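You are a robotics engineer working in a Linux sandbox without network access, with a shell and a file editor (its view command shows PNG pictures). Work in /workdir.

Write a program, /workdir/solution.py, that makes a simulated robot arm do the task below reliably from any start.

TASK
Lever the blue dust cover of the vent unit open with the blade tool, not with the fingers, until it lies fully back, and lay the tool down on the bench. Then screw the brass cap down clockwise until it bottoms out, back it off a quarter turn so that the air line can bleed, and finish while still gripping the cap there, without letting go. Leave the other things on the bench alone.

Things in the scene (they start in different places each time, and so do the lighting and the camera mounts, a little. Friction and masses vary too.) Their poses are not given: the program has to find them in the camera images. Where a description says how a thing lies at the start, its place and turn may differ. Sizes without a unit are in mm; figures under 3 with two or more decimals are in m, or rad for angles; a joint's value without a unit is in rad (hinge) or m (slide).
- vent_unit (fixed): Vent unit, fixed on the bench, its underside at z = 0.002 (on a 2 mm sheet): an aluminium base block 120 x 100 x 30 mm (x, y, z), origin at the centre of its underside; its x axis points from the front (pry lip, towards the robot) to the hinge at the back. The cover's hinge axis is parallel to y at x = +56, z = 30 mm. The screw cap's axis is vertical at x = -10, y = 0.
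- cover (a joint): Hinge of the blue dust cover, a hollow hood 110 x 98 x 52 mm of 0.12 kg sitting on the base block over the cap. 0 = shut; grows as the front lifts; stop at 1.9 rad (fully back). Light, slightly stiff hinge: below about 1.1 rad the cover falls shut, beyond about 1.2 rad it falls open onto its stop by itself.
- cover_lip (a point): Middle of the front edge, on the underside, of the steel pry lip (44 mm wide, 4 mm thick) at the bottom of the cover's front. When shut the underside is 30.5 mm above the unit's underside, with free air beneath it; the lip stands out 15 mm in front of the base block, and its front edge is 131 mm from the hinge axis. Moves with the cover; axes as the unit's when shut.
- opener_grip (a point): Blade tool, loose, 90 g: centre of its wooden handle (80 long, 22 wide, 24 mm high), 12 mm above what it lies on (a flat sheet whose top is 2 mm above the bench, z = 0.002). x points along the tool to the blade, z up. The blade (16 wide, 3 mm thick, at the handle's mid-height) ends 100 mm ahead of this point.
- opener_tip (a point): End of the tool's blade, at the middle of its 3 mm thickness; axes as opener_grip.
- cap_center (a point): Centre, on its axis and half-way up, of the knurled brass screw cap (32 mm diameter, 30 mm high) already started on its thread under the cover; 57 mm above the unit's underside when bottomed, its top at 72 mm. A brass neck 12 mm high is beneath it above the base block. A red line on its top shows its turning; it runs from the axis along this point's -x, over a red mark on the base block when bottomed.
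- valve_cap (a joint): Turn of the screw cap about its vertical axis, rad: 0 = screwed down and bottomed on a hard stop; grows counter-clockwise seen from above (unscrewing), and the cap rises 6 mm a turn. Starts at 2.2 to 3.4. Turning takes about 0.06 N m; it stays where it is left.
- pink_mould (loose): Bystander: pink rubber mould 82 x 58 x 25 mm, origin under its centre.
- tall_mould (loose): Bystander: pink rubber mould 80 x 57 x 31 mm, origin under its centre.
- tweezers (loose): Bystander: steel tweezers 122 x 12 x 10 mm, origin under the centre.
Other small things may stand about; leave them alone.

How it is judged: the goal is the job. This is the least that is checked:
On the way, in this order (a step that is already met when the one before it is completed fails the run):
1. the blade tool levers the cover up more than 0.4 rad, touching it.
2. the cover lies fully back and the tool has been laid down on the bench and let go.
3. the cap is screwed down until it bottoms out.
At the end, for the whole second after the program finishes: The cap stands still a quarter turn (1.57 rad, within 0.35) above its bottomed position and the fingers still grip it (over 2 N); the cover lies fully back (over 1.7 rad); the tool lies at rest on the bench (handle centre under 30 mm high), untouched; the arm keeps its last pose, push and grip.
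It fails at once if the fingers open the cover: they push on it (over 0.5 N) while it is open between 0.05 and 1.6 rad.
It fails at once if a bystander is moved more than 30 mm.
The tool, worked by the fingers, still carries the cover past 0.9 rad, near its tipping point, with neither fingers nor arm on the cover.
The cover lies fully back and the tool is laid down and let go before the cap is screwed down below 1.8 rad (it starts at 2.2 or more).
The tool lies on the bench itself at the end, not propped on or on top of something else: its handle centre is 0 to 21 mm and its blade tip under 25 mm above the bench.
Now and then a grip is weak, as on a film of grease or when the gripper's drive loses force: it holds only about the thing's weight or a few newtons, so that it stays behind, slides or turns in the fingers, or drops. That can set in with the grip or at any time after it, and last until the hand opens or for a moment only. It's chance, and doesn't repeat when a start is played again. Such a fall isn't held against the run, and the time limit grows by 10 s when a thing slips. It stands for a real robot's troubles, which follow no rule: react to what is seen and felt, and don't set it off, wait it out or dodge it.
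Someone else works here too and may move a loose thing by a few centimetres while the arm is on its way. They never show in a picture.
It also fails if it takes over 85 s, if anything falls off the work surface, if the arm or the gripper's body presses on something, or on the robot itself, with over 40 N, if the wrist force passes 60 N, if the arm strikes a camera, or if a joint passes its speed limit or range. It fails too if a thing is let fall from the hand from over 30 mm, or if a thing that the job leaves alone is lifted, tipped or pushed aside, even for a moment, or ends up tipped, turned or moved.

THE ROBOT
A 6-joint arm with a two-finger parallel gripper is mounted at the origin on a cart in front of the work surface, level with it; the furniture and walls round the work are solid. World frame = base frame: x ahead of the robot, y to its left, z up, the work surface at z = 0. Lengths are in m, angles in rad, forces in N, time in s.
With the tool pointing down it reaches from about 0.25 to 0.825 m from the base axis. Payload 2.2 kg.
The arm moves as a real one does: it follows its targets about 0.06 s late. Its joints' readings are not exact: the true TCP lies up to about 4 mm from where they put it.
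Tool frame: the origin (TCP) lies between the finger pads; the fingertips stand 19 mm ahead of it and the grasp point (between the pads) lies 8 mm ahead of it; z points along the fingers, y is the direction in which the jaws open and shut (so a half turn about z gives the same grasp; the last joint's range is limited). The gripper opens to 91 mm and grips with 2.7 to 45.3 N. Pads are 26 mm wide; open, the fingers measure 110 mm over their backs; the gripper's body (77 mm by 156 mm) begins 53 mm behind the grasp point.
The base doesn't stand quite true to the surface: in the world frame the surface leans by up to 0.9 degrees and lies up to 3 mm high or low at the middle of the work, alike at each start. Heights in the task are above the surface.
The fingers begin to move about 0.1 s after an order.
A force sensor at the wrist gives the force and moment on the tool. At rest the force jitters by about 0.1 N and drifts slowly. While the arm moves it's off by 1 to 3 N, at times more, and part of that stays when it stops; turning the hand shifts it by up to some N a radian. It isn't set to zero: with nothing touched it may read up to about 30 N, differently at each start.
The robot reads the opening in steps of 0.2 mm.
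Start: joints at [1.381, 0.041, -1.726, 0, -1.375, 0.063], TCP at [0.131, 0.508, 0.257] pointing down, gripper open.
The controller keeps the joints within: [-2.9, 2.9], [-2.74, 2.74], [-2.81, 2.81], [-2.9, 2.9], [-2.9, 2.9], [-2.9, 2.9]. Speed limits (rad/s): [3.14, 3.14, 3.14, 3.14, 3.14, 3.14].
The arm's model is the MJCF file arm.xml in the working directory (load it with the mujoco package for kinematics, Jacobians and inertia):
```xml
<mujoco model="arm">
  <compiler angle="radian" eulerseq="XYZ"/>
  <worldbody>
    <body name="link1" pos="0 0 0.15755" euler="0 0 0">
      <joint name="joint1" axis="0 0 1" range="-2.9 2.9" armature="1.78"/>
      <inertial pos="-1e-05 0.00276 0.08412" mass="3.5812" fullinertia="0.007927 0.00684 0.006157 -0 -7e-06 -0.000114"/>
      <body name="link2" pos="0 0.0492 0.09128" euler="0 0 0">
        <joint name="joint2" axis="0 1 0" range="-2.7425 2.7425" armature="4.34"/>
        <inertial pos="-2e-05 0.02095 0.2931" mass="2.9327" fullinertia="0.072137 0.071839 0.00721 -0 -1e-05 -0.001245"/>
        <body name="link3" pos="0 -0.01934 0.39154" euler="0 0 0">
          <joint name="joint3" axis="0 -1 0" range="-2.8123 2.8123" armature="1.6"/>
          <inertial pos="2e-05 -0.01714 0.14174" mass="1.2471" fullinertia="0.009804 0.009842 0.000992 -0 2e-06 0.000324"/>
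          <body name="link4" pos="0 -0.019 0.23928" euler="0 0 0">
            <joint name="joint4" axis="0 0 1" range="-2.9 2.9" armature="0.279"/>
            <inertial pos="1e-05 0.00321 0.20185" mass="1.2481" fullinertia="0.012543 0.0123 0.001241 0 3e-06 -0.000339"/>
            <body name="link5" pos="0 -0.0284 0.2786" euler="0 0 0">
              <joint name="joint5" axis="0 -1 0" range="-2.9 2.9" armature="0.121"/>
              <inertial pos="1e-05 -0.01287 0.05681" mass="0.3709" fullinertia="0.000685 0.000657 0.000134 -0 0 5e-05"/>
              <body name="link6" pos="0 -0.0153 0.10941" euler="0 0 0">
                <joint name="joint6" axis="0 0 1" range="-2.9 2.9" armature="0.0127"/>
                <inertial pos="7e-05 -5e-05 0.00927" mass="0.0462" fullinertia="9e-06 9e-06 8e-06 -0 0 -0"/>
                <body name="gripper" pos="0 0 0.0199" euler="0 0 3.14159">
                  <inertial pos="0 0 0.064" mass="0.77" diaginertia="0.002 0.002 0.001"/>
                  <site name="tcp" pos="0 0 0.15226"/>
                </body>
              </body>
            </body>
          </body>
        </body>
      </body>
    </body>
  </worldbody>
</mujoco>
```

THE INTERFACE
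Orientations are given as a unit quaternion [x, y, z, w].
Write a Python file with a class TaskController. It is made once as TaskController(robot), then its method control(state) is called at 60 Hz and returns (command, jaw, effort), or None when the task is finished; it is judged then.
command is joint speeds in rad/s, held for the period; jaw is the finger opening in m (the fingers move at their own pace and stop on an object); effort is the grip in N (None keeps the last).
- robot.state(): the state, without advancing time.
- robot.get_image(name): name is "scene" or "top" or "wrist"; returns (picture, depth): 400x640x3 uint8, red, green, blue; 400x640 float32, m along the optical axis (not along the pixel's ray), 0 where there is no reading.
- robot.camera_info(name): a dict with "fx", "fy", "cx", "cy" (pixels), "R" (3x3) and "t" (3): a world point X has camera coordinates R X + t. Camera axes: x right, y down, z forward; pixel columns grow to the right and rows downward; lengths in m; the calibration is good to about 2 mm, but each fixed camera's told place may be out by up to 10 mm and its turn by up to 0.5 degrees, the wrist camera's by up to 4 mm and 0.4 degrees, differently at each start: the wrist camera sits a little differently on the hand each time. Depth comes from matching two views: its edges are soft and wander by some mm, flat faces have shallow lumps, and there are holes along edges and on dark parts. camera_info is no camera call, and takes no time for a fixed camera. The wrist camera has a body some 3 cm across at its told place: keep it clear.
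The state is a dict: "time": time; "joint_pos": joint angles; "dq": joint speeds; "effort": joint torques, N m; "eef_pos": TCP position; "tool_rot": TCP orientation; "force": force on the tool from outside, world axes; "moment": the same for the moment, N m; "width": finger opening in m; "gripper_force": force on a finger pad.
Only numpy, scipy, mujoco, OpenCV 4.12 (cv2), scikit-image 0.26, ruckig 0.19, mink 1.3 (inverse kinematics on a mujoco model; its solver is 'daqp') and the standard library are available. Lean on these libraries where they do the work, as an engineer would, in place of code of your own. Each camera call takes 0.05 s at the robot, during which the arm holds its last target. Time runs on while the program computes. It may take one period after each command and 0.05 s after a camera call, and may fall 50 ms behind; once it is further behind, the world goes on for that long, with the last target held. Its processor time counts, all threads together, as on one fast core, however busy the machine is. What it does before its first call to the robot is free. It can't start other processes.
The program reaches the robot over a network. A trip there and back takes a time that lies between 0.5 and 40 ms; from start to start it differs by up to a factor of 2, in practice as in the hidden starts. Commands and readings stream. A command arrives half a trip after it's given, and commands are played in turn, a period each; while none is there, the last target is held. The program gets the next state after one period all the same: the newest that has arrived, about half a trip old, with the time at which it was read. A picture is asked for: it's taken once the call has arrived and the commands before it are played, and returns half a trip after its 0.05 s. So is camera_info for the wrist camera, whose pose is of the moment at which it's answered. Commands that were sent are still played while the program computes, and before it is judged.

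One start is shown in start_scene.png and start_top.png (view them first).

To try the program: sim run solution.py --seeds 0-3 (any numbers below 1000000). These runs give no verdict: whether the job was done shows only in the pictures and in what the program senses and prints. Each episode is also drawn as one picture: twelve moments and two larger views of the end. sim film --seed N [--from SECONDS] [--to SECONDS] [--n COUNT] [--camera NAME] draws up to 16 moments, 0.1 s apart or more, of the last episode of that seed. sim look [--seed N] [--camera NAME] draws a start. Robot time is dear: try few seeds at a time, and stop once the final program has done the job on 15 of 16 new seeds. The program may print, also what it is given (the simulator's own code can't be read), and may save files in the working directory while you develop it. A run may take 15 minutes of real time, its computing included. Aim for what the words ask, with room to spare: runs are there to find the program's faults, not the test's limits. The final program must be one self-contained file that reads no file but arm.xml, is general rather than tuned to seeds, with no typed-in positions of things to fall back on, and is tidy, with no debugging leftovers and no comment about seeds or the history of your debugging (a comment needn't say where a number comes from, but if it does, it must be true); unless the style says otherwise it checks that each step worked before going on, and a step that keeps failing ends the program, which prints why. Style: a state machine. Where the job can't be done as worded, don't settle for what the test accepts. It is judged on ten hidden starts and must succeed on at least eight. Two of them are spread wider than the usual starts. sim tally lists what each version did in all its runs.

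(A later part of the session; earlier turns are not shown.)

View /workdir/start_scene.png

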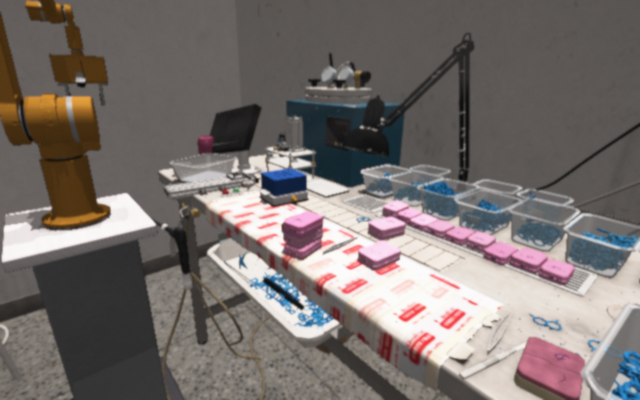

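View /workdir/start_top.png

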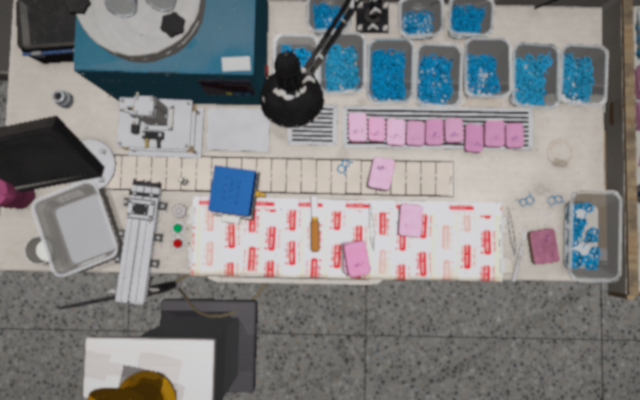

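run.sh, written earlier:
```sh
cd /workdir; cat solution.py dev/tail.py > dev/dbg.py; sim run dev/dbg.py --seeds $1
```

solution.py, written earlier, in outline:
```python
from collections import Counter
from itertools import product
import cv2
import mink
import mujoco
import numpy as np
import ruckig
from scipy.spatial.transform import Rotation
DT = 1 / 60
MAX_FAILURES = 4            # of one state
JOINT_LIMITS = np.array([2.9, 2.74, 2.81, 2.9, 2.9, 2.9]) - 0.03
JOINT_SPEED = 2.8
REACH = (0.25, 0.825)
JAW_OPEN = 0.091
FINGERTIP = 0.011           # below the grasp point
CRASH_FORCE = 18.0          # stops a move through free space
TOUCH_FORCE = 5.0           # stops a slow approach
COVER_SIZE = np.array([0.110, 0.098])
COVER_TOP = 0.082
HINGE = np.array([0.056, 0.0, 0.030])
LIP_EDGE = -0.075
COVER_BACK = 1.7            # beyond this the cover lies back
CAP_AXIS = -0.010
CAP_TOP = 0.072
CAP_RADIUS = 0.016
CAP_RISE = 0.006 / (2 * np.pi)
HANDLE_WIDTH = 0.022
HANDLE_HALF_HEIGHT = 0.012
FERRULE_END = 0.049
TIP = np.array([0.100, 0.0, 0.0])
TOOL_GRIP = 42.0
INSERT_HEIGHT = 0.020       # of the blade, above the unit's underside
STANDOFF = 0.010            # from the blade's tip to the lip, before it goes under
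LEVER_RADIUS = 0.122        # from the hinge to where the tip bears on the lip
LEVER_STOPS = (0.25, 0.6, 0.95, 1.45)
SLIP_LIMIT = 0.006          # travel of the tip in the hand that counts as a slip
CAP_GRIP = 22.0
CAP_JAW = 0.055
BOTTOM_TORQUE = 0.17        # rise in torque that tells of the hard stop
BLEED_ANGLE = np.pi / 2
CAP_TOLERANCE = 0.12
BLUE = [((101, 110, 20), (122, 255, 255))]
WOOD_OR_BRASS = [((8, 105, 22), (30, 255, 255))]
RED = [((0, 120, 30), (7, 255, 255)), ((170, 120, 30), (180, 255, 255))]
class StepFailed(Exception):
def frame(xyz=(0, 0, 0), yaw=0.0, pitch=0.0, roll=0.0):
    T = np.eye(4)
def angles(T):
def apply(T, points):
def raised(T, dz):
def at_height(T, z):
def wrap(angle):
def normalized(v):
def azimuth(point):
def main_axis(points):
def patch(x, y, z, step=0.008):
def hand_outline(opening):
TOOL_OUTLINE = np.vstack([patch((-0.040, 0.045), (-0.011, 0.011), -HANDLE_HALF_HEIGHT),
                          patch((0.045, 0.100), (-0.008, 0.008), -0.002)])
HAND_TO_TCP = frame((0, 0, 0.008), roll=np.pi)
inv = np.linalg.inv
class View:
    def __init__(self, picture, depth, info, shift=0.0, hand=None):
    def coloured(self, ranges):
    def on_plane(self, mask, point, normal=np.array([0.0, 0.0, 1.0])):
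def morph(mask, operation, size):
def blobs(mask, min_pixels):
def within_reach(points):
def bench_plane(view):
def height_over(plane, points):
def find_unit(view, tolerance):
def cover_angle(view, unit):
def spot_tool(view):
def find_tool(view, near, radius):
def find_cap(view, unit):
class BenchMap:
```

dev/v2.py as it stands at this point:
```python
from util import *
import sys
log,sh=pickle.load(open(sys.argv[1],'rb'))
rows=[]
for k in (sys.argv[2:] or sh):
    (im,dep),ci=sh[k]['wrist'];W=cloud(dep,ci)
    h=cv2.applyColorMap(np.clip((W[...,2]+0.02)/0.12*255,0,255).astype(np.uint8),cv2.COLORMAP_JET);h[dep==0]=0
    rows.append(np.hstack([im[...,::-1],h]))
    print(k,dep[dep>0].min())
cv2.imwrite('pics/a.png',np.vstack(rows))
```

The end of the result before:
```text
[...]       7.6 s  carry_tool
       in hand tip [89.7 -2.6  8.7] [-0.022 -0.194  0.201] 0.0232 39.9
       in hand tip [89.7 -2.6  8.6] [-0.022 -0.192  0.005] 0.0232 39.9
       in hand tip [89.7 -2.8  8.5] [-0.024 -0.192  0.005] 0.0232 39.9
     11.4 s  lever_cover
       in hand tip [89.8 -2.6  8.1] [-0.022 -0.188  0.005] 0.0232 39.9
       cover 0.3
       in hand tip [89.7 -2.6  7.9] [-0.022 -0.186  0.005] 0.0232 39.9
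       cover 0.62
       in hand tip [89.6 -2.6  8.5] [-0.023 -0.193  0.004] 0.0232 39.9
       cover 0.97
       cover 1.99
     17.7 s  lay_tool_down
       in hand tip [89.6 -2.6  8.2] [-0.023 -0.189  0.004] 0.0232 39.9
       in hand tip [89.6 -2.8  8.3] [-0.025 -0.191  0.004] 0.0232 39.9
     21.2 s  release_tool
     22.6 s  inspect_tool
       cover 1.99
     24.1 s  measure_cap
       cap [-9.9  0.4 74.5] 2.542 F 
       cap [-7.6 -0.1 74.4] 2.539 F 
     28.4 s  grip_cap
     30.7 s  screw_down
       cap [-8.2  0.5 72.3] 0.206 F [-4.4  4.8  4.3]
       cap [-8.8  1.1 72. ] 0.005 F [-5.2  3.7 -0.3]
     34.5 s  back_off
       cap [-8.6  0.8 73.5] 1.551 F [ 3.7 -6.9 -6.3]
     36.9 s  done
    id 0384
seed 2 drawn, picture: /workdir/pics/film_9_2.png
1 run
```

```bash
cd /workdir; cat > dev/sheet.py <<'E'
import sys,pickle,cv2,numpy as np
d=pickle.load(open(f'data/r{sys.argv[1]}.pkl','rb'))
t0,t1=(float(sys.argv[2]),float(sys.argv[3])) if len(sys.argv)>2 else (0,999)
ims=[]
for s in d['shots']:
    if t0<=s['t']<=t1:
        im=cv2.resize(s['img'][0][...,::-1],(400,250),interpolation=cv2.INTER_AREA); cv2.putText(im,'%.1f %s'%(s['t'],s['name']),(4,16),0,.5,(0,255,255),1); ims.append(im)
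h=d['height'][::-1,::-1][60:230,220:492]
ims.append(cv2.resize(cv2.applyColorMap((np.sqrt(np.clip(h*(h>.004),0,.1)/.1)*255).astype(np.uint8),cv2.COLORMAP_JET),(400,250),interpolation=0))
while len(ims)%4: ims.append(ims[0]*0)
cv2.imwrite('pics/a.png',np.vstack([np.hstack(ims[i:i+4]) for i in range(0,len(ims),4)]))
E
cat > dev/lg.py <<'E'
import sys,pickle,numpy as np
np.set_printoptions(suppress=True,linewidth=200)
d=pickle.load(open(f'data/r{sys.argv[1]}.pkl','rb'));t0,t1,n=float(sys.argv[2]),float(sys.argv[3]),int(sys.argv[4])
L=[l for l in d['log'] if t0<=l[0]['time']<=t1];f0=L[0][0]['force'];m0=L[0][0]['moment']
for s,p,nm in L[::n]: print('%.2f'%s['time'],nm[:8],(p[:3]*1000).round(1),p[3].round(2),'q6 %.3f'%s['joint_pos'][5],(s['force']-f0).round(1),'Mz %.3f'%(s['moment']-m0)[2],'w %.1f'%(1000*s['width']),round(s['gripper_force'],1))
E
python dev/sheet.py 0384; python dev/lg.py 0384 29.5 37 6; python dev/lg.py 0384 6 8 6;python dev/lg.py 0384 20.2 21.6 4
```

View /workdir/pics/a.png

View /workdir/pics/film_9_2.png

```text
29.50 grip_cap [ 511.6 -241.6   65. ] 1.46 q6 -1.842 [0. 0. 0.] Mz 0.000 w 55.0 0.0
29.60 grip_cap [ 511.6 -241.6   64.3] 1.46 q6 -1.842 [-0.6 -0.3 -0.5] Mz 0.005 w 55.0 0.0
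29.70 grip_cap [ 511.6 -241.6   64.3] 1.46 q6 -1.842 [-0.4  0.  -0.4] Mz 0.014 w 55.0 0.0
29.80 grip_cap [ 511.6 -241.6   64.3] 1.46 q6 -1.842 [-0.5 -0.1 -0.3] Mz 0.011 w 55.0 0.0
29.90 grip_cap [ 511.6 -241.6   64.3] 1.46 q6 -1.842 [-0.5 -0.1 -0.3] Mz 0.012 w 55.0 0.0
30.00 grip_cap [ 511.6 -241.6   64.3] 1.46 q6 -1.842 [-0.7 -0.  -0.1] Mz 0.015 w 55.0 0.0
30.10 grip_cap [ 511.6 -241.6   64.3] 1.46 q6 -1.842 [-0.5 -0.  -0.3] Mz 0.004 w 48.1 0.0
30.20 grip_cap [ 511.6 -241.6   64.3] 1.46 q6 -1.842 [-0.5 -0.2 -0.2] Mz 0.008 w 37.6 0.0
30.30 grip_cap [ 511.6 -241.6   64.3] 1.46 q6 -1.842 [-2.7  0.5  1.2] Mz 0.015 w 31.6 22.0
30.40 grip_cap [ 511.6 -241.6   64.3] 1.46 q6 -1.842 [-2.8  0.2  1.6] Mz 0.006 w 31.6 22.0
30.50 grip_cap [ 511.6 -241.6   64.3] 1.46 q6 -1.842 [-2.8  0.2  1.7] Mz 0.019 w 31.6 22.0
30.60 grip_cap [ 511.6 -241.6   64.3] 1.46 q6 -1.842 [-2.8  0.4  1.7] Mz -0.000 w 31.6 22.0
30.70 grip_cap [ 511.6 -241.6   64.3] 1.46 q6 -1.842 [-3.1  0.4  1.7] Mz 0.020 w 31.6 22.0
30.80 screw_do [ 511.6 -241.6   64.3] 1.45 q6 -1.842 [-2.9  0.3  1.8] Mz 0.020 w 31.6 22.0
30.90 screw_do [ 511.6 -241.6   64.2] 1.42 q6 -1.832 [-2.9 -0.   1.7] Mz 0.071 w 31.6 22.0
31.00 screw_do [ 511.6 -241.6   64.2] 1.33 q6 -1.780 [-2.6 -0.   0.5] Mz 0.065 w 31.6 22.0
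31.10 screw_do [ 511.6 -241.6   64. ] 1.21 q6 -1.681 [-2.4 -0.5 -2.4] Mz 0.069 w 31.6 22.0
31.20 screw_do [ 511.6 -241.6   63.9] 1.08 q6 -1.555 [-1.5 -1.  -5.5] Mz 0.067 w 31.6 22.0
31.30 screw_do [ 511.6 -241.6   63.7] 0.95 q6 -1.426 [-1.2 -1.6 -8.5] Mz 0.081 w 31.6 22.0
31.40 screw_do [ 511.6 -241.6   63.4] 0.82 q6 -1.296 [-1.5 -0.9 -6.4] Mz 0.083 w 31.6 22.0
31.50 screw_do [ 511.6 -241.6   63.2] 0.69 q6 -1.166 [-1.6 -1.  -6.9] Mz 0.090 w 31.6 22.0
31.60 screw_do [ 511.6 -241.6   63. ] 0.56 q6 -1.036 [-1.4 -1.  -7.2] Mz 0.096 w 31.6 22.0
31.70 screw_do [ 511.6 -241.6   62.7] 0.43 q6 -0.906 [-1.4 -0.2 -7.1] Mz 0.107 w 31.6 22.0
31.80 screw_do [ 511.6 -241.6   62.5] 0.3 q6 -0.776 [-1.1 -0.5 -7.5] Mz 0.121 w 31.6 22.0
31.90 screw_do [ 511.6 -241.6   62.2] 0.17 q6 -0.646 [-1.5  0.7 -7.7] Mz 0.102 w 31.6 22.0
32.00 screw_do [ 511.6 -241.6   62. ] 0.04 q6 -0.516 [-1.4  1.3 -8.3] Mz 0.124 w 31.6 22.0
32.10 screw_do [ 511.6 -241.6   61.7] -0.09 q6 -0.386 [-1.5  1.6 -8.5] Mz 0.132 w 31.6 22.0
32.20 screw_do [ 511.6 -241.6   61.4] -0.22 q6 -0.256 [-1.3  2.9 -8.7] Mz 0.141 w 31.6 22.0
32.30 screw_do [ 511.6 -241.6   61.1] -0.35 q6 -0.126 [-0.8  3.5 -7.1] Mz 0.151 w 31.6 22.0
32.40 screw_do [ 511.6 -241.6   60.9] -0.48 q6 0.004 [-1.4  2.1 -6.3] Mz 0.141 w 31.6 22.0
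32.50 screw_do [ 511.6 -241.6   60.7] -0.61 q6 0.134 [-2.4  2.4 -5.6] Mz 0.163 w 31.6 22.0
32.60 screw_do [ 511.6 -241.6   60.5] -0.74 q6 0.264 [-1.9  2.4 -5.4] Mz 0.156 w 31.6 22.0
32.70 screw_do [ 511.6 -241.6   60.4] -0.83 q6 0.381 [-2.4  2.9 -5.3] Mz 0.170 w 31.6 22.0
32.80 screw_do [ 511.6 -241.6   60.3] -0.87 q6 0.459 [-2.8  3.2 -4.4] Mz 0.160 w 31.6 22.0
32.90 screw_do [ 511.6 -241.6   60.2] -0.88 q6 0.490 [-2.9  3.5 -3.9] Mz 0.165 w 31.6 22.0
33.00 screw_do [ 511.6 -241.6   60.2] -0.88 q6 0.495 [-3.7  4.1  1.3] Mz 0.154 w 31.6 22.0
33.10 screw_do [ 511.6 -241.6   60.2] -0.88 q6 0.496 [-5.1  4.5  3.9] Mz 0.156 w 31.6 22.0
33.26 screw_do [ 511.6 -241.5   60.3] -0.88 q6 0.496 [-4.9  4.7  4. ] Mz 0.159 w 31.6 22.0
33.36 screw_do [ 511.6 -241.5   60.3] -0.89 q6 0.497 [-4.8  4.6  3.7] Mz 0.159 w 31.6 22.0
33.46 screw_do [ 511.6 -241.4   60.3] -0.91 q6 0.514 [-4.6  4.5  3.5] Mz 0.167 w 31.6 22.0
33.56 screw_do [ 511.5 -241.4   60.3] -0.94 q6 0.538 [-4.4  4.5  2.6] Mz 0.165 w 31.6 22.0
33.66 screw_do [ 511.5 -241.3   60.2] -0.96 q6 0.563 [-4.   4.4  2.1] Mz 0.167 w 31.6 22.0
33.76 screw_do [ 511.5 -241.3   60.2] -0.99 q6 0.588 [-4.   4.1  1.2] Mz 0.171 w 31.6 22.0
33.86 screw_do [ 511.5 -241.3   60.2] -1.01 q6 0.613 [-5.   4.8  1.1] Mz 0.171 w 31.6 22.0
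33.96 screw_do [ 511.4 -241.2   60.2] -1.04 q6 0.638 [-4.4  4.3  0.3] Mz 0.184 w 31.6 22.0
34.06 screw_do [ 511.4 -241.2   60.1] -1.06 q6 0.663 [-3.8  4.7 -0.1] Mz 0.181 w 31.6 22.0
34.16 screw_do [ 511.4 -241.1   60.1] -1.09 q6 0.689 [-3.9  4.8 -1.2] Mz 0.177 w 31.6 22.0
34.26 screw_do [ 511.4 -241.1   60.1] -1.1 q6 0.710 [-4.1  3.5 -1.3] Mz 0.547 w 31.6 22.0
34.36 screw_do [ 511.4 -241.1   60.1] -1.1 q6 0.716 [-5.7  3.6 -0.5] Mz 0.649 w 31.6 22.0
34.46 screw_do [ 511.4 -241.1   60.1] -1.1 q6 0.716 [-5.7  3.6 -0.5] Mz 0.654 w 31.6 22.0
34.61 back_off [ 511.3 -241.1   60.1] -1.1 q6 0.716 [-5.8  3.6 -0.8] Mz 0.659 w 31.6 22.0
34.71 back_off [ 511.3 -241.    60.2] -1.06 q6 0.708 [-5.8  3.4 -0.7] Mz 0.455 w 31.6 22.0
34.81 back_off [ 511.2 -241.    60.2] -0.98 q6 0.659 [-5.8  3.5  0.8] Mz 0.050 w 31.6 22.0
34.91 back_off [ 511.1 -241.    60.3] -0.88 q6 0.570 [-7.3  3.9  2.8] Mz 0.038 w 31.6 22.0
35.01 back_off [ 511.  -241.    60.5] -0.78 q6 0.471 [-8.6  4.1  5.6] Mz 0.028 w 31.6 22.0
35.11 back_off [ 510.8 -240.9   60.7] -0.68 q6 0.371 [-9.1  3.9  8.3] Mz 0.015 w 31.6 22.0
35.21 back_off [ 510.6 -240.9   61. ] -0.58 q6 0.271 [-9.8  4.1 11.3] Mz 0.010 w 31.6 22.0
35.31 back_off [ 510.4 -240.9   61.4] -0.48 q6 0.171 [-10.7   3.9  14.5] Mz 0.002 w 31.6 22.0
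35.41 back_off [ 510.2 -240.8   61.9] -0.38 q6 0.071 [-12.    4.8  16.5] Mz -0.017 w 31.6 22.0
35.51 back_off [ 510.  -240.8   62.3] -0.28 q6 -0.029 [-11.6   3.5  10.9] Mz 0.001 w 31.6 22.0
35.61 back_off [ 509.8 -240.8   62.6] -0.18 q6 -0.129 [-8.4  1.6  9.4] Mz -0.012 w 31.6 22.0
35.71 back_off [ 509.6 -240.8   62.9] -0.08 q6 -0.230 [-7.4  1.   7.4] Mz -0.018 w 31.6 22.0
35.81 back_off [ 509.5 -240.8   63.1] 0.02 q6 -0.330 [-6.3 -0.2  7.2] Mz -0.016 w 31.6 22.0
35.91 back_off [ 509.5 -240.8   63.3] 0.12 q6 -0.430 [-6.1 -0.   5.8] Mz -0.027 w 31.6 22.0
36.01 back_off [ 509.4 -240.8   63.5] 0.22 q6 -0.530 [-5.6 -1.   5.7] Mz -0.027 w 31.6 22.0
36.11 back_off [ 509.3 -240.8   63.7] 0.32 q6 -0.630 [-6.  -0.8  4.3] Mz -0.035 w 31.6 22.0
36.21 back_off [ 509.2 -240.8   63.8] 0.41 q6 -0.728 [-4.9 -1.8  4.1] Mz -0.041 w 31.6 22.0
36.31 back_off [ 509.2 -240.8   63.9] 0.46 q6 -0.807 [-5.1 -2.2  3.8] Mz -0.034 w 31.6 22.0
36.41 back_off [ 509.1 -240.8   63.9] 0.47 q6 -0.843 [-4.4 -3.1  2.7] Mz -0.042 w 31.6 22.0
36.51 back_off [ 509.1 -240.8   63.9] 0.47 q6 -0.850 [-0.1 -5.4 -2.6] Mz -0.039 w 31.6 22.0
36.61 back_off [ 509.1 -240.8   63.9] 0.47 q6 -0.851 [ 3.3 -7.  -6.5] Mz -0.044 w 31.6 22.0
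36.71 back_off [ 509.1 -240.8   63.9] 0.47 q6 -0.851 [ 3.1 -7.2 -6.5] Mz -0.035 w 31.6 22.0
36.81 back_off [ 509.1 -240.8   63.9] 0.47 q6 -0.851 [ 3.3 -7.  -6.4] Mz -0.043 w 31.6 22.0
6.01 grasp_to [ 429.2 -438.9   45.5] -0.26 q6 -0.251 [0. 0. 0.] Mz 0.000 w 48.1 0.0
6.11 grasp_to [ 429.2 -438.9   39.5] -0.26 q6 -0.248 [ 0.   0.2 -0.4] Mz 0.000 w 48.1 0.0
6.21 grasp_to [ 429.2 -438.9   33.5] -0.26 q6 -0.244 [ 0.1  0.1 -0.4] Mz 0.005 w 48.1 0.0
6.31 grasp_to [ 429.2 -438.9   27.6] -0.26 q6 -0.241 [ 0.   0.4 -0.7] Mz 0.000 w 48.1 0.0
6.41 grasp_to [ 429.2 -438.9   25.3] -0.26 q6 -0.239 [-0.1 -0.1 -1.1] Mz -0.001 w 48.1 0.0
6.51 grasp_to [ 429.2 -438.9   24.9] -0.26 q6 -0.238 [-0.2  0.2 -0.5] Mz -0.005 w 48.1 0.0
6.61 grasp_to [ 429.2 -438.9   22.9] -0.26 q6 -0.237 [ 0.  -0.1 -0.5] Mz 0.012 w 48.1 0.0
6.71 grasp_to [ 429.2 -438.9   20.9] -0.26 q6 -0.236 [ 0.5  0.  -0.5] Mz -0.000 w 48.1 0.0
6.81 grasp_to [ 429.2 -438.9   18.9] -0.26 q6 -0.235 [ 0.6  0.1 -0.2] Mz -0.005 w 48.1 0.0
6.91 grasp_to [ 429.2 -438.9   17.3] -0.26 q6 -0.234 [ 0.   0.2 -0.2] Mz 0.005 w 48.1 0.0
7.01 grasp_to [ 429.2 -438.9   17.3] -0.26 q6 -0.234 [ 0.2  0.2 -0.5] Mz -0.014 w 48.1 0.0
7.11 grasp_to [ 429.2 -438.9   17.3] -0.26 q6 -0.234 [ 0.1  0.1 -0.3] Mz -0.007 w 46.8 0.0
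7.21 grasp_to [ 429.2 -438.9   17.3] -0.26 q6 -0.234 [ 0.1  0.1 -0.2] Mz -0.007 w 37.8 0.0
7.31 grasp_to [ 429.2 -438.9   17.3] -0.26 q6 -0.234 [ 0.1  0.2 -0.3] Mz 0.010 w 26.9 0.0
7.41 grasp_to [ 429.2 -438.9   17.3] -0.26 q6 -0.234 [0.2 0.5 1. ] Mz 0.016 w 23.2 40.1
7.51 grasp_to [ 429.2 -438.9   17.3] -0.26 q6 -0.234 [0.5 0.3 0.7] Mz 0.007 w 23.2 40.1
7.67 carry_to [ 429.2 -438.9   18. ] -0.26 q6 -0.234 [0.4 0.4 0.9] Mz 0.021 w 23.2 40.1
7.77 carry_to [ 429.2 -438.9   25.2] -0.26 q6 -0.234 [ 0.3  0.1 -1.7] Mz 0.001 w 23.2 39.9
7.87 carry_to [ 429.2 -438.9   39.1] -0.26 q6 -0.238 [-0.7  0.  -2.1] Mz -0.008 w 23.2 39.9
7.97 carry_to [ 429.2 -438.9   53.2] -0.26 q6 -0.246 [-0.4 -0.  -1.6] Mz -0.007 w 23.2 39.9
20.20 lay_tool [ 474.8 -438.7   25.6] -0.26 q6 -0.369 [0. 0. 0.] Mz 0.000 w 23.2 39.9
20.27 lay_tool [ 474.8 -438.7   24.8] -0.26 q6 -0.369 [ 0.   0.1 -0.3] Mz -0.012 w 23.2 39.9
20.33 lay_tool [ 474.8 -438.7   24. ] -0.26 q6 -0.369 [ 0.1 -0.2  0.1] Mz -0.012 w 23.2 39.9
20.40 lay_tool [ 474.8 -438.7   23.2] -0.26 q6 -0.369 [ 0.1 -0.   0.3] Mz -0.012 w 23.2 39.9
20.47 lay_tool [ 474.8 -438.7   22.4] -0.26 q6 -0.368 [-0.   0.1  0.1] Mz -0.014 w 23.2 39.9
20.53 lay_tool [ 474.8 -438.7   21.6] -0.26 q6 -0.368 [ 0.1 -0.  -0.2] Mz -0.010 w 23.2 39.9
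20.60 lay_tool [ 474.8 -438.7   20.8] -0.26 q6 -0.368 [0.1 0.1 0. ] Mz -0.004 w 23.2 39.9
20.67 lay_tool [ 474.8 -438.7   20. ] -0.26 q6 -0.368 [ 0.1 -0.1  0.1] Mz -0.005 w 23.2 39.9
20.73 lay_tool [ 474.8 -438.7   19.2] -0.26 q6 -0.368 [-0.2 -0.1 -0.1] Mz -0.007 w 23.2 39.9
20.80 lay_tool [ 474.8 -438.7   18.4] -0.26 q6 -0.368 [-0.1 -0.2  0.2] Mz -0.017 w 23.2 39.9
20.87 lay_tool [ 474.8 -438.7   17.6] -0.26 q6 -0.368 [-0.3  0.5  4.5] Mz -0.037 w 23.2 40.1
20.93 lay_tool [ 474.8 -438.7   17.8] -0.26 q6 -0.368 [0.6 2.1 7.5] Mz -0.089 w 23.2 40.2
21.00 lay_tool [ 474.8 -438.7   18.6] -0.26 q6 -0.368 [0.4 2.  7.5] Mz -0.088 w 23.2 40.2
21.07 lay_tool [ 474.8 -438.7   19.4] -0.26 q6 -0.368 [0.4 1.9 7.6] Mz -0.086 w 23.2 40.2
21.13 lay_tool [ 474.8 -438.7   19.4] -0.26 q6 -0.368 [0.3 1.9 7.5] Mz -0.091 w 23.2 40.2
21.20 lay_tool [ 474.8 -438.7   19.4] -0.26 q6 -0.368 [0.3 1.9 7.4] Mz -0.090 w 23.2 40.2
21.27 release_ [ 474.8 -438.7   19.4] -0.26 q6 -0.368 [0.4 1.8 7.5] Mz -0.080 w 23.2 40.2
21.33 release_ [ 474.8 -438.7   19.4] -0.26 q6 -0.368 [0.4 2.  7.6] Mz -0.091 w 23.2 40.2
21.40 release_ [ 474.8 -438.7   19.4] -0.26 q6 -0.368 [-0.1 -0.3  0.6] Mz 0.003 w 26.9 0.0
21.47 release_ [ 474.8 -438.7   19.4] -0.26 q6 -0.368 [-0.3 -0.1  0.5] Mz -0.008 w 33.5 0.0
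21.53 release_ [ 474.8 -438.7   19.4] -0.26 q6 -0.368 [-0.2 -0.   0.7] Mz -0.014 w 40.6 0.0
21.60 release_ [ 474.8 -438.7   19.4] -0.26 q6 -0.368 [-0.4 -0.1  0.9] Mz -0.014 w 46.0 0.0
```

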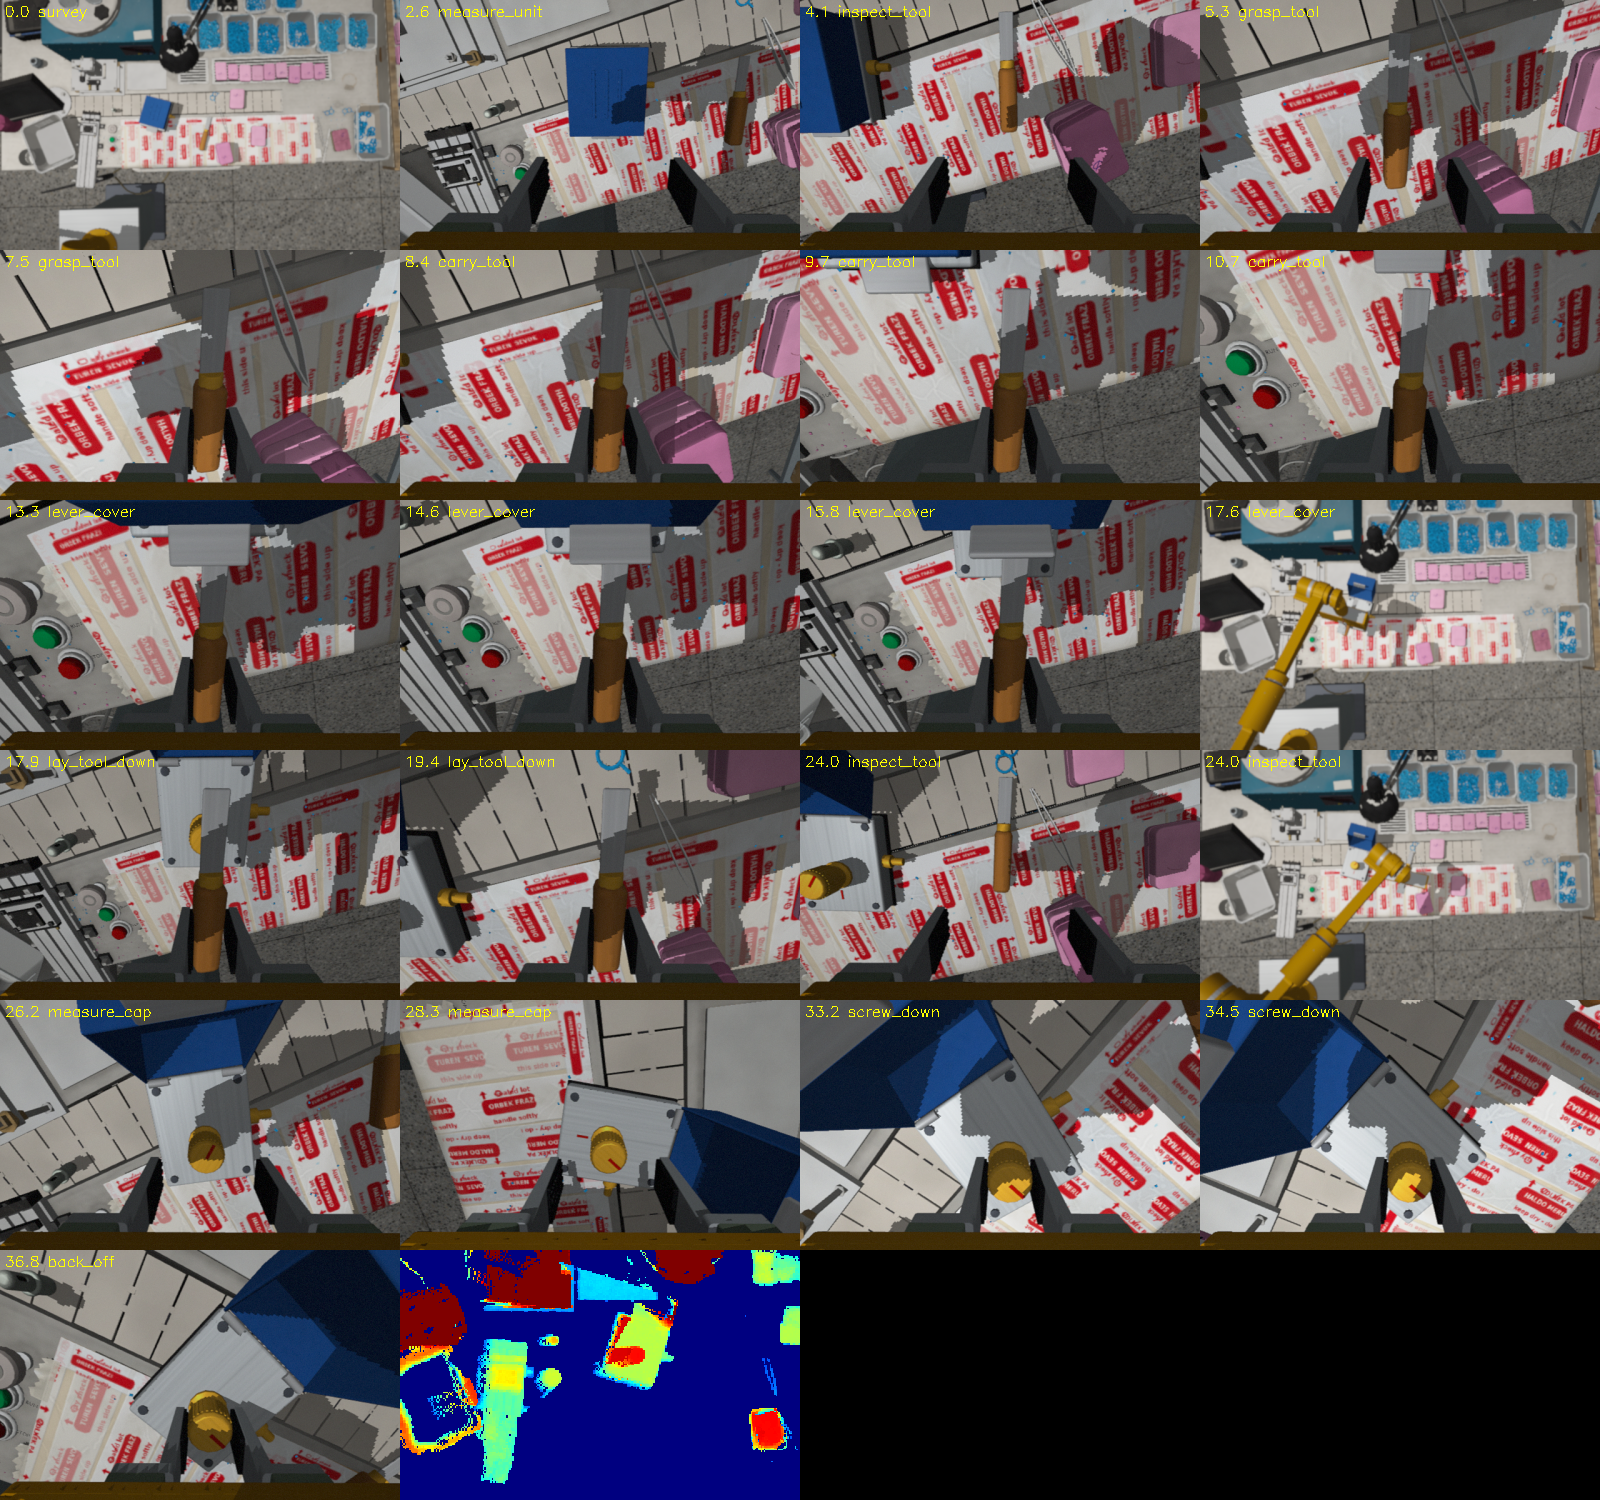

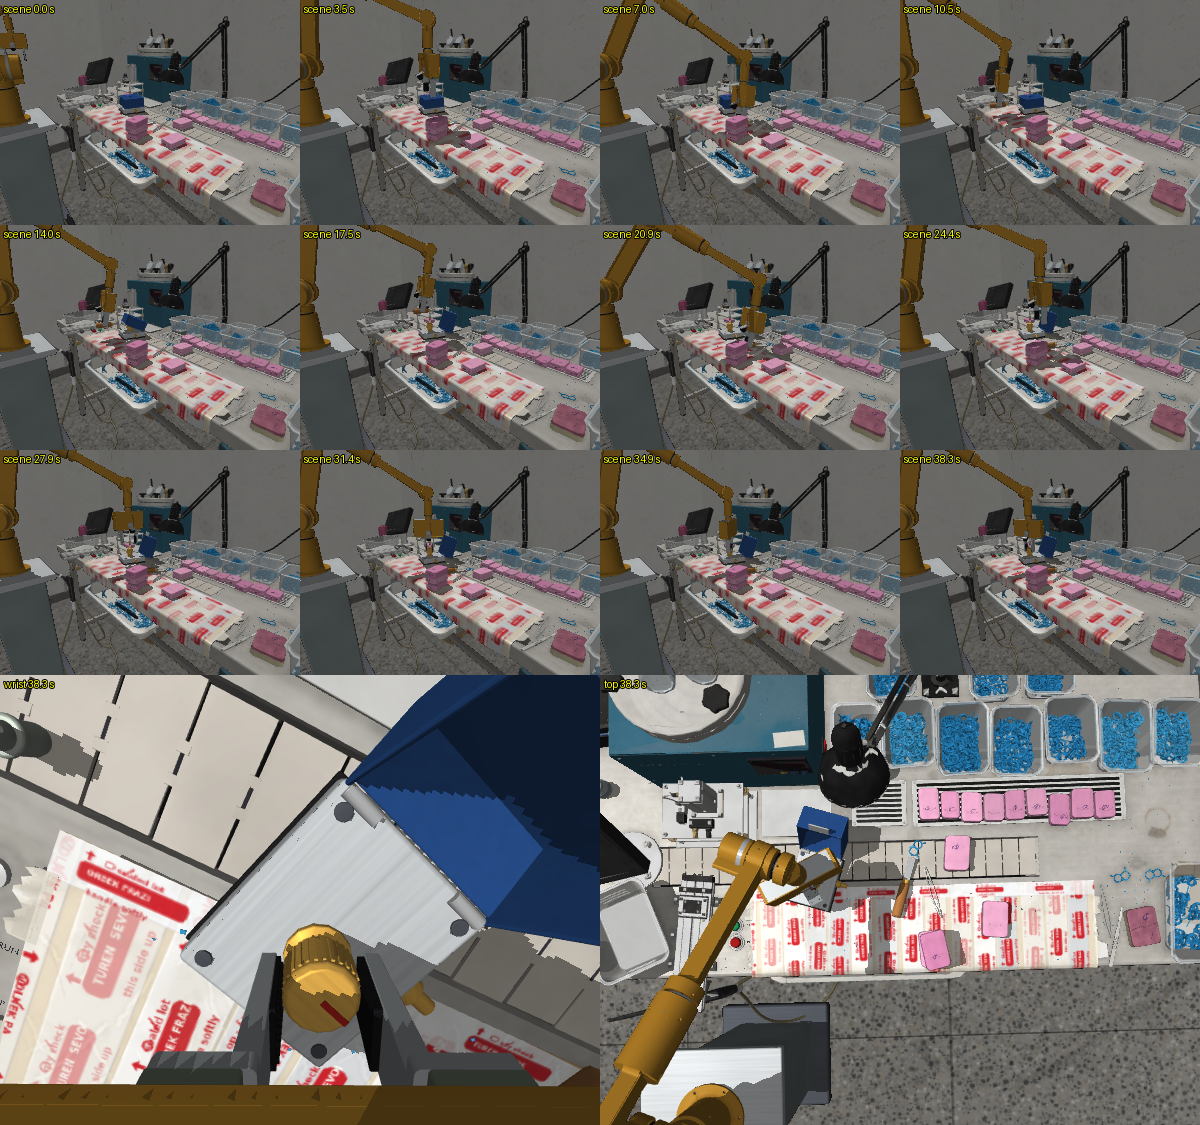

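```bash
cd /workdir; cat > dev/t2.py <<'E'
import sys,pickle,time; sys.path.insert(0,'.')
from solution import *
np.set_printoptions(suppress=True,precision=4)
d=pickle.load(open(f'data/r{sys.argv[1]}.pkl','rb'))
for s in d['shots']:
    if s['cam']!='wrist': continue
    v=View(*s['img'],s['info'],hand=s['hand'])
    try: ca=cover_angle(v,s['unit'])
    except StepFailed: ca=None
    T=find_tool(v,s['hand'][:3,3],.075 if s['name'] not in('inspect_tool',) else .2)
    if T is None: print(s['t'],s['name'],ca); continue
    P=apply(inv(T),v.points[v.valid]);b=P[(abs(P[:,1])<.005)&(abs(P[:,2]-.0015)<.006)&(P[:,0]>.058)&(P[:,0]<.092)]
    h=P[(abs(P[:,1])<.006)&(abs(P[:,2]-.012)<.006)&(P[:,0]>-.02)&(P[:,0]<.025)]
    print(s['t'],s['name'],ca,'blade',[np.linalg.lstsq(np.c_[q[:,:2],np.ones(len(q))],q[:,2],rcond=None)[0] for q in (b,h)],np.median(b[:,2]).round(4),'handroll',angles(s['hand'])[2].round(2))
E
python dev/t2.py 0384; bash dev/run.sh 10-13
```

```text
2.5833 measure_unit 0.3426894941063956
4.0667 inspect_tool 0.14178503815745064 blade [array([-0.0018, -0.0084,  0.0016]), array([-0.0003,  0.0006,  0.0119])] 0.0015 handroll -0.0
5.275 grasp_tool None blade [array([-0.0001,  0.0293,  0.0014]), array([0.0049, 0.0391, 0.0116])] 0.0014 handroll -0.2
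7.525 grasp_tool None blade [array([-0.0033, -0.0135,  0.0016]), array([-0.0005, -0.0265,  0.0117])] 0.0014 handroll -0.2
8.3833 carry_tool None blade [array([-0.0039, -0.0128,  0.0015]), array([ 0.0052, -0.0165,  0.0116])] 0.0012 handroll -0.2
9.7417 carry_tool 0.3688117009728138 blade [array([-0.0023,  0.1818,  0.0016]), array([-0.0006,  0.1248,  0.0118])] 0.0014 handroll -0.0
10.6917 carry_tool None blade [array([-0.0013,  0.1799,  0.0015]), array([-0.0026,  0.1261,  0.0118])] 0.0014 handroll -0.0
13.3333 lever_cover 0.2996241682681448 blade [array([ 0.0337,  0.2014, -0.0009]), array([-0.0014,  0.119 ,  0.0118])] 0.0015 handroll -0.0
14.575 lever_cover 0.6220251621365207 blade [array([0.0207, 0.1821, 0.0002]), array([0.0009, 0.1222, 0.0118])] 0.0016 handroll -0.0
15.8083 lever_cover 0.9724660512548736 blade [array([0.0071, 0.1851, 0.0008]), array([0.0006, 0.1223, 0.0118])] 0.0014 handroll 0.0
17.8667 lay_tool_down None blade [array([-0.0003,  0.1865,  0.0016]), array([-0.0033,  0.1179,  0.0118])] 0.0016 handroll 0.0
19.3583 lay_tool_down None blade [array([0.001 , 0.204 , 0.0014]), array([-0.0014,  0.1177,  0.0118])] 0.0016 handroll 0.0
23.9667 inspect_tool 1.8888420142813924 blade [array([-0.0068,  0.0001,  0.0021]), array([-0.0047,  0.014 ,  0.0119])] 0.0016 handroll -0.0
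26.2417 measure_cap 1.895594652630506 blade [array([0., 0., 0.]), array([-0.0824,  0.4871,  0.0173])] nan handroll 0.0
28.3417 measure_cap 1.9416811535598282 blade [array([0., 0., 0.]), array([ 0.1757, -0.0283,  0.0085])] nan handroll -0.0
33.1833 screw_down 1.8987619351373017 blade [array([-1.0042, -0.7909,  0.0908]), array([0., 0., 0.])] 0.0039 handroll 0.0
34.475 screw_down 1.9009332919216084 blade [array([0., 0., 0.]), array([0., 0., 0.])] nan handroll 0.0
36.8417 back_off 1.9068313337165803 blade [array([ 0.4821, -0.0802, -0.0423]), array([0.5574, 0.0063, 0.0005])] -0.0012 handroll -0.0
seed 10: ran (38.3 s, 0.28 s of it while the program computed)
  peaks (forces smoothed over 0.04 s; joint_speed as a share of its limit): {'wrist_N': 19.28, 'joint_speed': 0.52}
  printed:
      0.0 s  survey
      0.1 s  measure_unit
      2.6 s  inspect_tool
      4.0 s  grasp_tool
       unit [ 0.516 -0.206 -0.005] -0.21 tool [ 0.4291 -0.3853  0.0062] [-0.09  0.    0.  ] grasp [0.01  0.    0.004] [0. 0. 0.] 0.048 room 0.015
       in hand tip [89.9  2.4 -4.3] [0.004 0.003 0.001] 0.0219 42.0
      7.4 s  carry_tool
       in hand tip [89.9  2.2 -4.3] [0.002 0.003 0.002] 0.0219 42.0
       in hand tip [90.1  2.1 -3.8] [ 0.002 -0.     0.002] 0.0219 42.0
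       in hand tip [90.   2.5 -4.2] [0.005 0.003 0.   ] 0.0219 42.0
     11.5 s  lever_cover
       in hand tip [90.   2.4 -4.3] [0.005 0.003 0.   ] 0.0219 42.0
       cover 0.3
       in hand tip [89.9  1.9 -4.3] [-0.     0.003  0.   ] 0.0219 42.0
       cover 0.65
       in hand tip [90.   2.1 -4.1] [0.001 0.002 0.   ] 0.0219 42.0
       cover 0.99
       cover 2.01
     17.8 s  lay_tool_down
       in hand tip [90.   2.4 -4.1] [0.005 0.001 0.001] 0.0219 42.0
       in hand tip [89.8  2.3 -4.1] [0.004 0.001 0.   ] 0.0219 42.0
     21.2 s  release_tool
     22.6 s  inspect_tool
       cover 2.01
     24.1 s  measure_cap
       cap [-8.8 -0.9 75. ] 2.718 F 
       cap [-11.1  -4.4  74.9] 2.723 F 
     28.3 s  grip_cap
     30.6 s  screw_down
       cap [-6.6 -1.7 72.5] 0.194 F [ 4.3  6.3 -4.7]
       cap [-6.7 -2.3 72.3] -0.012 F [ 3.5  4.7 -5.2]
     34.5 s  back_off
       cap [-10.7  -1.2  73.8] 1.551 F [-3.1 -2.2  5.1]
     36.9 s  done
    id 3314
seed 11: ran (53.08 s, 0.4 s of it while the program computed)
  peaks (forces smoothed over 0.04 s; joint_speed as a share of its limit): {'wrist_N': 22.7, 'joint_speed': 0.55}
  printed:
      0.0 s  survey
      0.1 s  measure_unit
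      2.6 s  inspect_tool
      3.9 s  grasp_tool
       unit [ 0.483 -0.235 -0.003] -0.41 tool [ 0.4042 -0.3523  0.0086] [-0.12  0.    0.  ] grasp [-0.005  0.     0.007] [0.  0.  0.2] 0.048 room 0.015
       in hand tip [105.   -1.4  -5.8] [ 0.003  0.001 -0.199] 0.0221 3.4
      7.3 s  carry_tool
      8.2 s  carry_tool failed: the tool has left the fingers
      8.2 s  lay_tool_down
      8.4 s  release_tool
      9.8 s  inspect_tool
       cover 0.77
     11.3 s  grasp_tool
       unit [ 0.483 -0.235 -0.003] -0.41 tool [ 0.4042 -0.3468  0.0083] [-0.12  0.    0.  ] grasp [0.01  0.    0.009] [ 0.  -0.2  0.2] 0.048 room 0.019
       in hand tip [ 86.7  -3.6 -27.5] [-0.019  0.207 -0.199] 0.0221 4.2
     14.8 s  carry_tool
     15.6 s  carry_tool failed: the tool has left the fingers
     15.6 s  lay_tool_down
     15.9 s  release_tool
     17.2 s  inspect_tool
       cover 0.88
     18.8 s  grasp_tool
       unit [ 0.483 -0.235 -0.003] -0.41 tool [ 0.4036 -0.342   0.0082] [-0.08  0.    0.  ] grasp [0.01  0.    0.009] [ 0.  -0.2  0.2] 0.048 room 0.015
       in hand tip [ 87.3  -5.5 -28.4] [-0.037  0.199 -0.203] 0.023 40.2
     22.2 s  carry_tool
       in hand tip [ 87.2  -5.6 -28.5] [-0.039  0.2   -0.202] 0.023 40.1
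       in hand tip [ 87.6  -5.4 -28. ] [-0.036  0.2   -0.007] 0.023 40.1
       in hand tip [ 87.3  -5.4 -28.2] [-0.035  0.198 -0.007] 0.023 40.1
     25.8 s  lever_cover
       in hand tip [ 87.2  -5.2 -28.7] [-0.034  0.203 -0.007] 0.023 40.1
       cover 0.26
       in hand tip [ 87.2  -5.4 -28.5] [-0.035  0.202 -0.008] 0.023 40.1
       cover 0.62
       in hand tip [ 87.2  -5.6 -28.4] [-0.037  0.2   -0.008] 0.023 40.1
       cover 0.96
       cover 1.97
     32.0 s  lay_tool_down
       in hand tip [ 87.2  -5.3 -28.4] [-0.035  0.2   -0.007] 0.023 40.1
       in hand tip [ 87.2  -5.7 -28.3] [-0.04   0.198 -0.008] 0.023 40.1
     35.5 s  release_tool
     36.9 s  inspect_tool
       cover 1.99
     38.4 s  measure_cap
       cap [-8.7 -0.7 75.1] 3.346 F 
       cap [-6.1  1.3 75. ] 3.335 F 
     42.6 s  grip_cap
     44.9 s  screw_down
       cap [-8.8  1.  71.9] 0.199 F [-2.6  6.   7.6]
       cap [-9.   1.5 71.7] -0.004 F [-2.2  3.   5.9]
     49.3 s  back_off
       cap [-8.   0.9 73.2] 1.529 F [-5.8 -5.1  1. ]
     51.7 s  done
    id 7797
seed 12: ran (59.61 s, 0.17 s of it while the program computed)
  peaks (forces smoothed over 0.04 s; joint_speed as a share of its limit): {'wrist_N': 18.13, 'joint_speed': 0.53}
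  printed:
      0.0 s  survey
      0.1 s  measure_unit
      2.5 s  inspect_tool
      4.0 s  grasp_tool
       unit [ 0.492 -0.183 -0.   ] -0.3 tool [ 0.4129 -0.3764  0.011 ] [-0.21  0.    0.  ] grasp [0.01  0.    0.004] [0. 0. 0.] 0.048 room 0.025
       in hand tip [90.3 -0.2 -4.5] [-0.001  0.003  0.001] 0.0219 42.0
      7.4 s  carry_tool
       in hand tip [90.3 -0.3 -4.4] [-0.     0.002  0.002] 0.0219 42.0
       in hand tip [90.4 -0.2 -4.5] [0.001 0.005 0.002] 0.0219 42.0
       in hand tip [90.3 -0.1 -4.3] [ 0.002  0.001 -0.   ] 0.0219 42.0
     11.6 s  lever_cover
       in hand tip [90.3 -0.2 -4.5] [-0.     0.005 -0.   ] 0.0219 42.0
       cover 0.31
       in hand tip [90.3 -0.1 -4.7] [ 0.002  0.006 -0.   ] 0.0219 42.0
       cover 0.65
       in hand tip [90.3 -0.5 -4.5] [-0.002  0.004  0.001] 0.0219 42.0
       cover 0.99
       cover 1.97
     17.9 s  lay_tool_down
       in hand tip [90.3 -0.1 -4.6] [0.001 0.004 0.001] 0.0219 42.0
       in hand tip [90.3 -0.3 -4.4] [-0.001  0.003 -0.   ] 0.0219 42.0
     21.4 s  release_tool
     22.7 s  inspect_tool
       cover 1.96
     24.2 s  measure_cap
       cap [-9.3 -1.2 75.3] 3.288 F 
       cap [-13.7   1.7  75.1] 3.284 F 
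     28.5 s  grip_cap
     30.8 s  screw_down
       cap [-10.    2.8  74.2] 2.3 F [ 0.4  2.4 -2.3]
     32.1 s  screw_down failed: the cap has not kept up with the fingers
     32.1 s  release_cap
       cap [-10.8   1.4  74.3] 2.276 F [-0.1  0.5 -0.1]
     33.5 s  grip_cap
     36.5 s  screw_down
       cap [-10.6   2.6  73.3] 1.288 F [ 1.1 -2.8 -3.7]
     37.8 s  screw_down failed: the cap has not kept up with the fingers
     37.8 s  release_cap
       cap [-11.1   1.3  73.3] 1.289 F [-0.   0.3  0.3]
     39.2 s  grip_cap
     42.2 s  screw_down
       cap [-10.6   2.5  72.3] 0.288 F [ 1.  -0.6 -3. ]
       cap [-10.8   2.3  72.3] 0.284 F [  2.2  -1.2 -11.3]
     43.8 s  screw_down failed: the cap has not been felt and seen to bottom out
     43.8 s  release_cap
       cap [-10.9   1.6  72.3] 0.281 F [ 0.   0.4 -0.3]
     45.2 s  grip_cap
     48.2 s  screw_down
       cap [-13.1   4.1  72.1] 0.012 F [ 2.9 -5.  -8.9]
     49.9 s  back_off
     51.4 s  back_off failed: a joint would leave its range
     51.4 s  release_cap
       cap [-16.1  -0.2  73.3] 1.305 F [ 0.4 -0.3 -0.1]
     52.8 s  grip_cap
     57.1 s  back_off
       cap [-8.4  0.3 73.6] 1.559 F [ 0.8  1.5 -3. ]
     58.2 s  done
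    id 3992
seed 13: ran (44.39 s, 0.33 s of it while the program computed)
  peaks (forces smoothed over 0.04 s; joint_speed as a share of its limit): {'wrist_N': 19.55, 'joint_speed': 0.53}; upsets: ['opener was moved 32 mm at 1.8 s']
  printed:
      0.0 s  survey
      0.1 s  measure_unit
      2.7 s  inspect_tool
      3.9 s  grasp_tool
       unit [ 0.524 -0.256 -0.   ] -0.24 tool [ 0.4251 -0.3857  0.0104] [-0.27  0.    0.  ] grasp [0.01  0.    0.004] [0. 0. 0.] 0.048 room 0.02
       in hand tip [89.8 -2.4 -4.6] [0.003 0.003 0.001] 0.0219 42.0
      7.3 s  carry_tool
       in hand tip [89.9 -2.6 -4.4] [0.001 0.001 0.002] 0.0219 42.0
       in hand tip [90.  -2.5 -4.4] [0.003 0.002 0.002] 0.0219 42.0
       in hand tip [89.9 -2.7 -4.4] [0.001 0.001 0.001] 0.0219 42.0
     11.2 s  lever_cover
       in hand tip [89.8 -2.2 -4.7] [0.006 0.004 0.001] 0.0219 42.0
       cover 0.31
       in hand tip [89.8 -2.3 -4.7] [0.005 0.005 0.001] 0.0219 42.0
       cover 0.65
       in hand tip [89.8 -2.5 -4.4] [0.002 0.001 0.   ] 0.0219 42.0
       cover 0.99
       cover 2.01
     17.6 s  lay_tool_down
       in hand tip [89.8 -2.3 -4.6] [0.006 0.003 0.   ] 0.0219 42.0
       in hand tip [89.8 -2.4 -4.6] [ 0.004  0.003 -0.   ] 0.0219 42.0
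     21.1 s  release_tool
     22.4 s  inspect_tool
       cover 2.0
     23.9 s  measure_cap
       cap [-10.2  -0.5  74.9] 3.286 F 
       cap [-9.7  4.9 74.9] 3.291 F 
     28.1 s  grip_cap
     30.4 s  screw_down
       cap [-10.1  -1.3  72.6] 1.009 F [-1.4  5.3  1.6]
     32.7 s  screw_down failed: the cap has not kept up with the fingers
     32.7 s  release_cap
       cap [-11.4  -0.5  72.7] 1.022 F [1.5 0.7 0.3]
     34.2 s  grip_cap
     38.0 s  screw_down
       cap [-8.3  4.  71.9] 0.2 F [ 5.3 -1.2 -9.1]
       cap [-7.7  3.  71.7] -0.006 F [ 0.4  2.6 -2.5]
     40.6 s  back_off
       cap [-12.2   6.2  73.1] 1.542 F [1.3 2.3 6.6]
     43.0 s  done
    id 2435
seed 10 drawn, picture: /workdir/pics/film_13_10.png
seed 11 drawn, picture: /workdir/pics/film_13_11.png
seed 12 drawn, picture: /workdir/pics/film_13_12.png
seed 13 drawn, picture: /workdir/pics/film_13_13.png
4 run
numpy/_core/fromnumeric.py:3860: RuntimeWarning: Mean of empty slice.
  return _methods._mean(a, axis=axis, dtype=dtype,
numpy/_core/_methods.py:144: RuntimeWarning: invalid value encountered in scalar divide
  ret = ret.dtype.type(ret / rcount)
```

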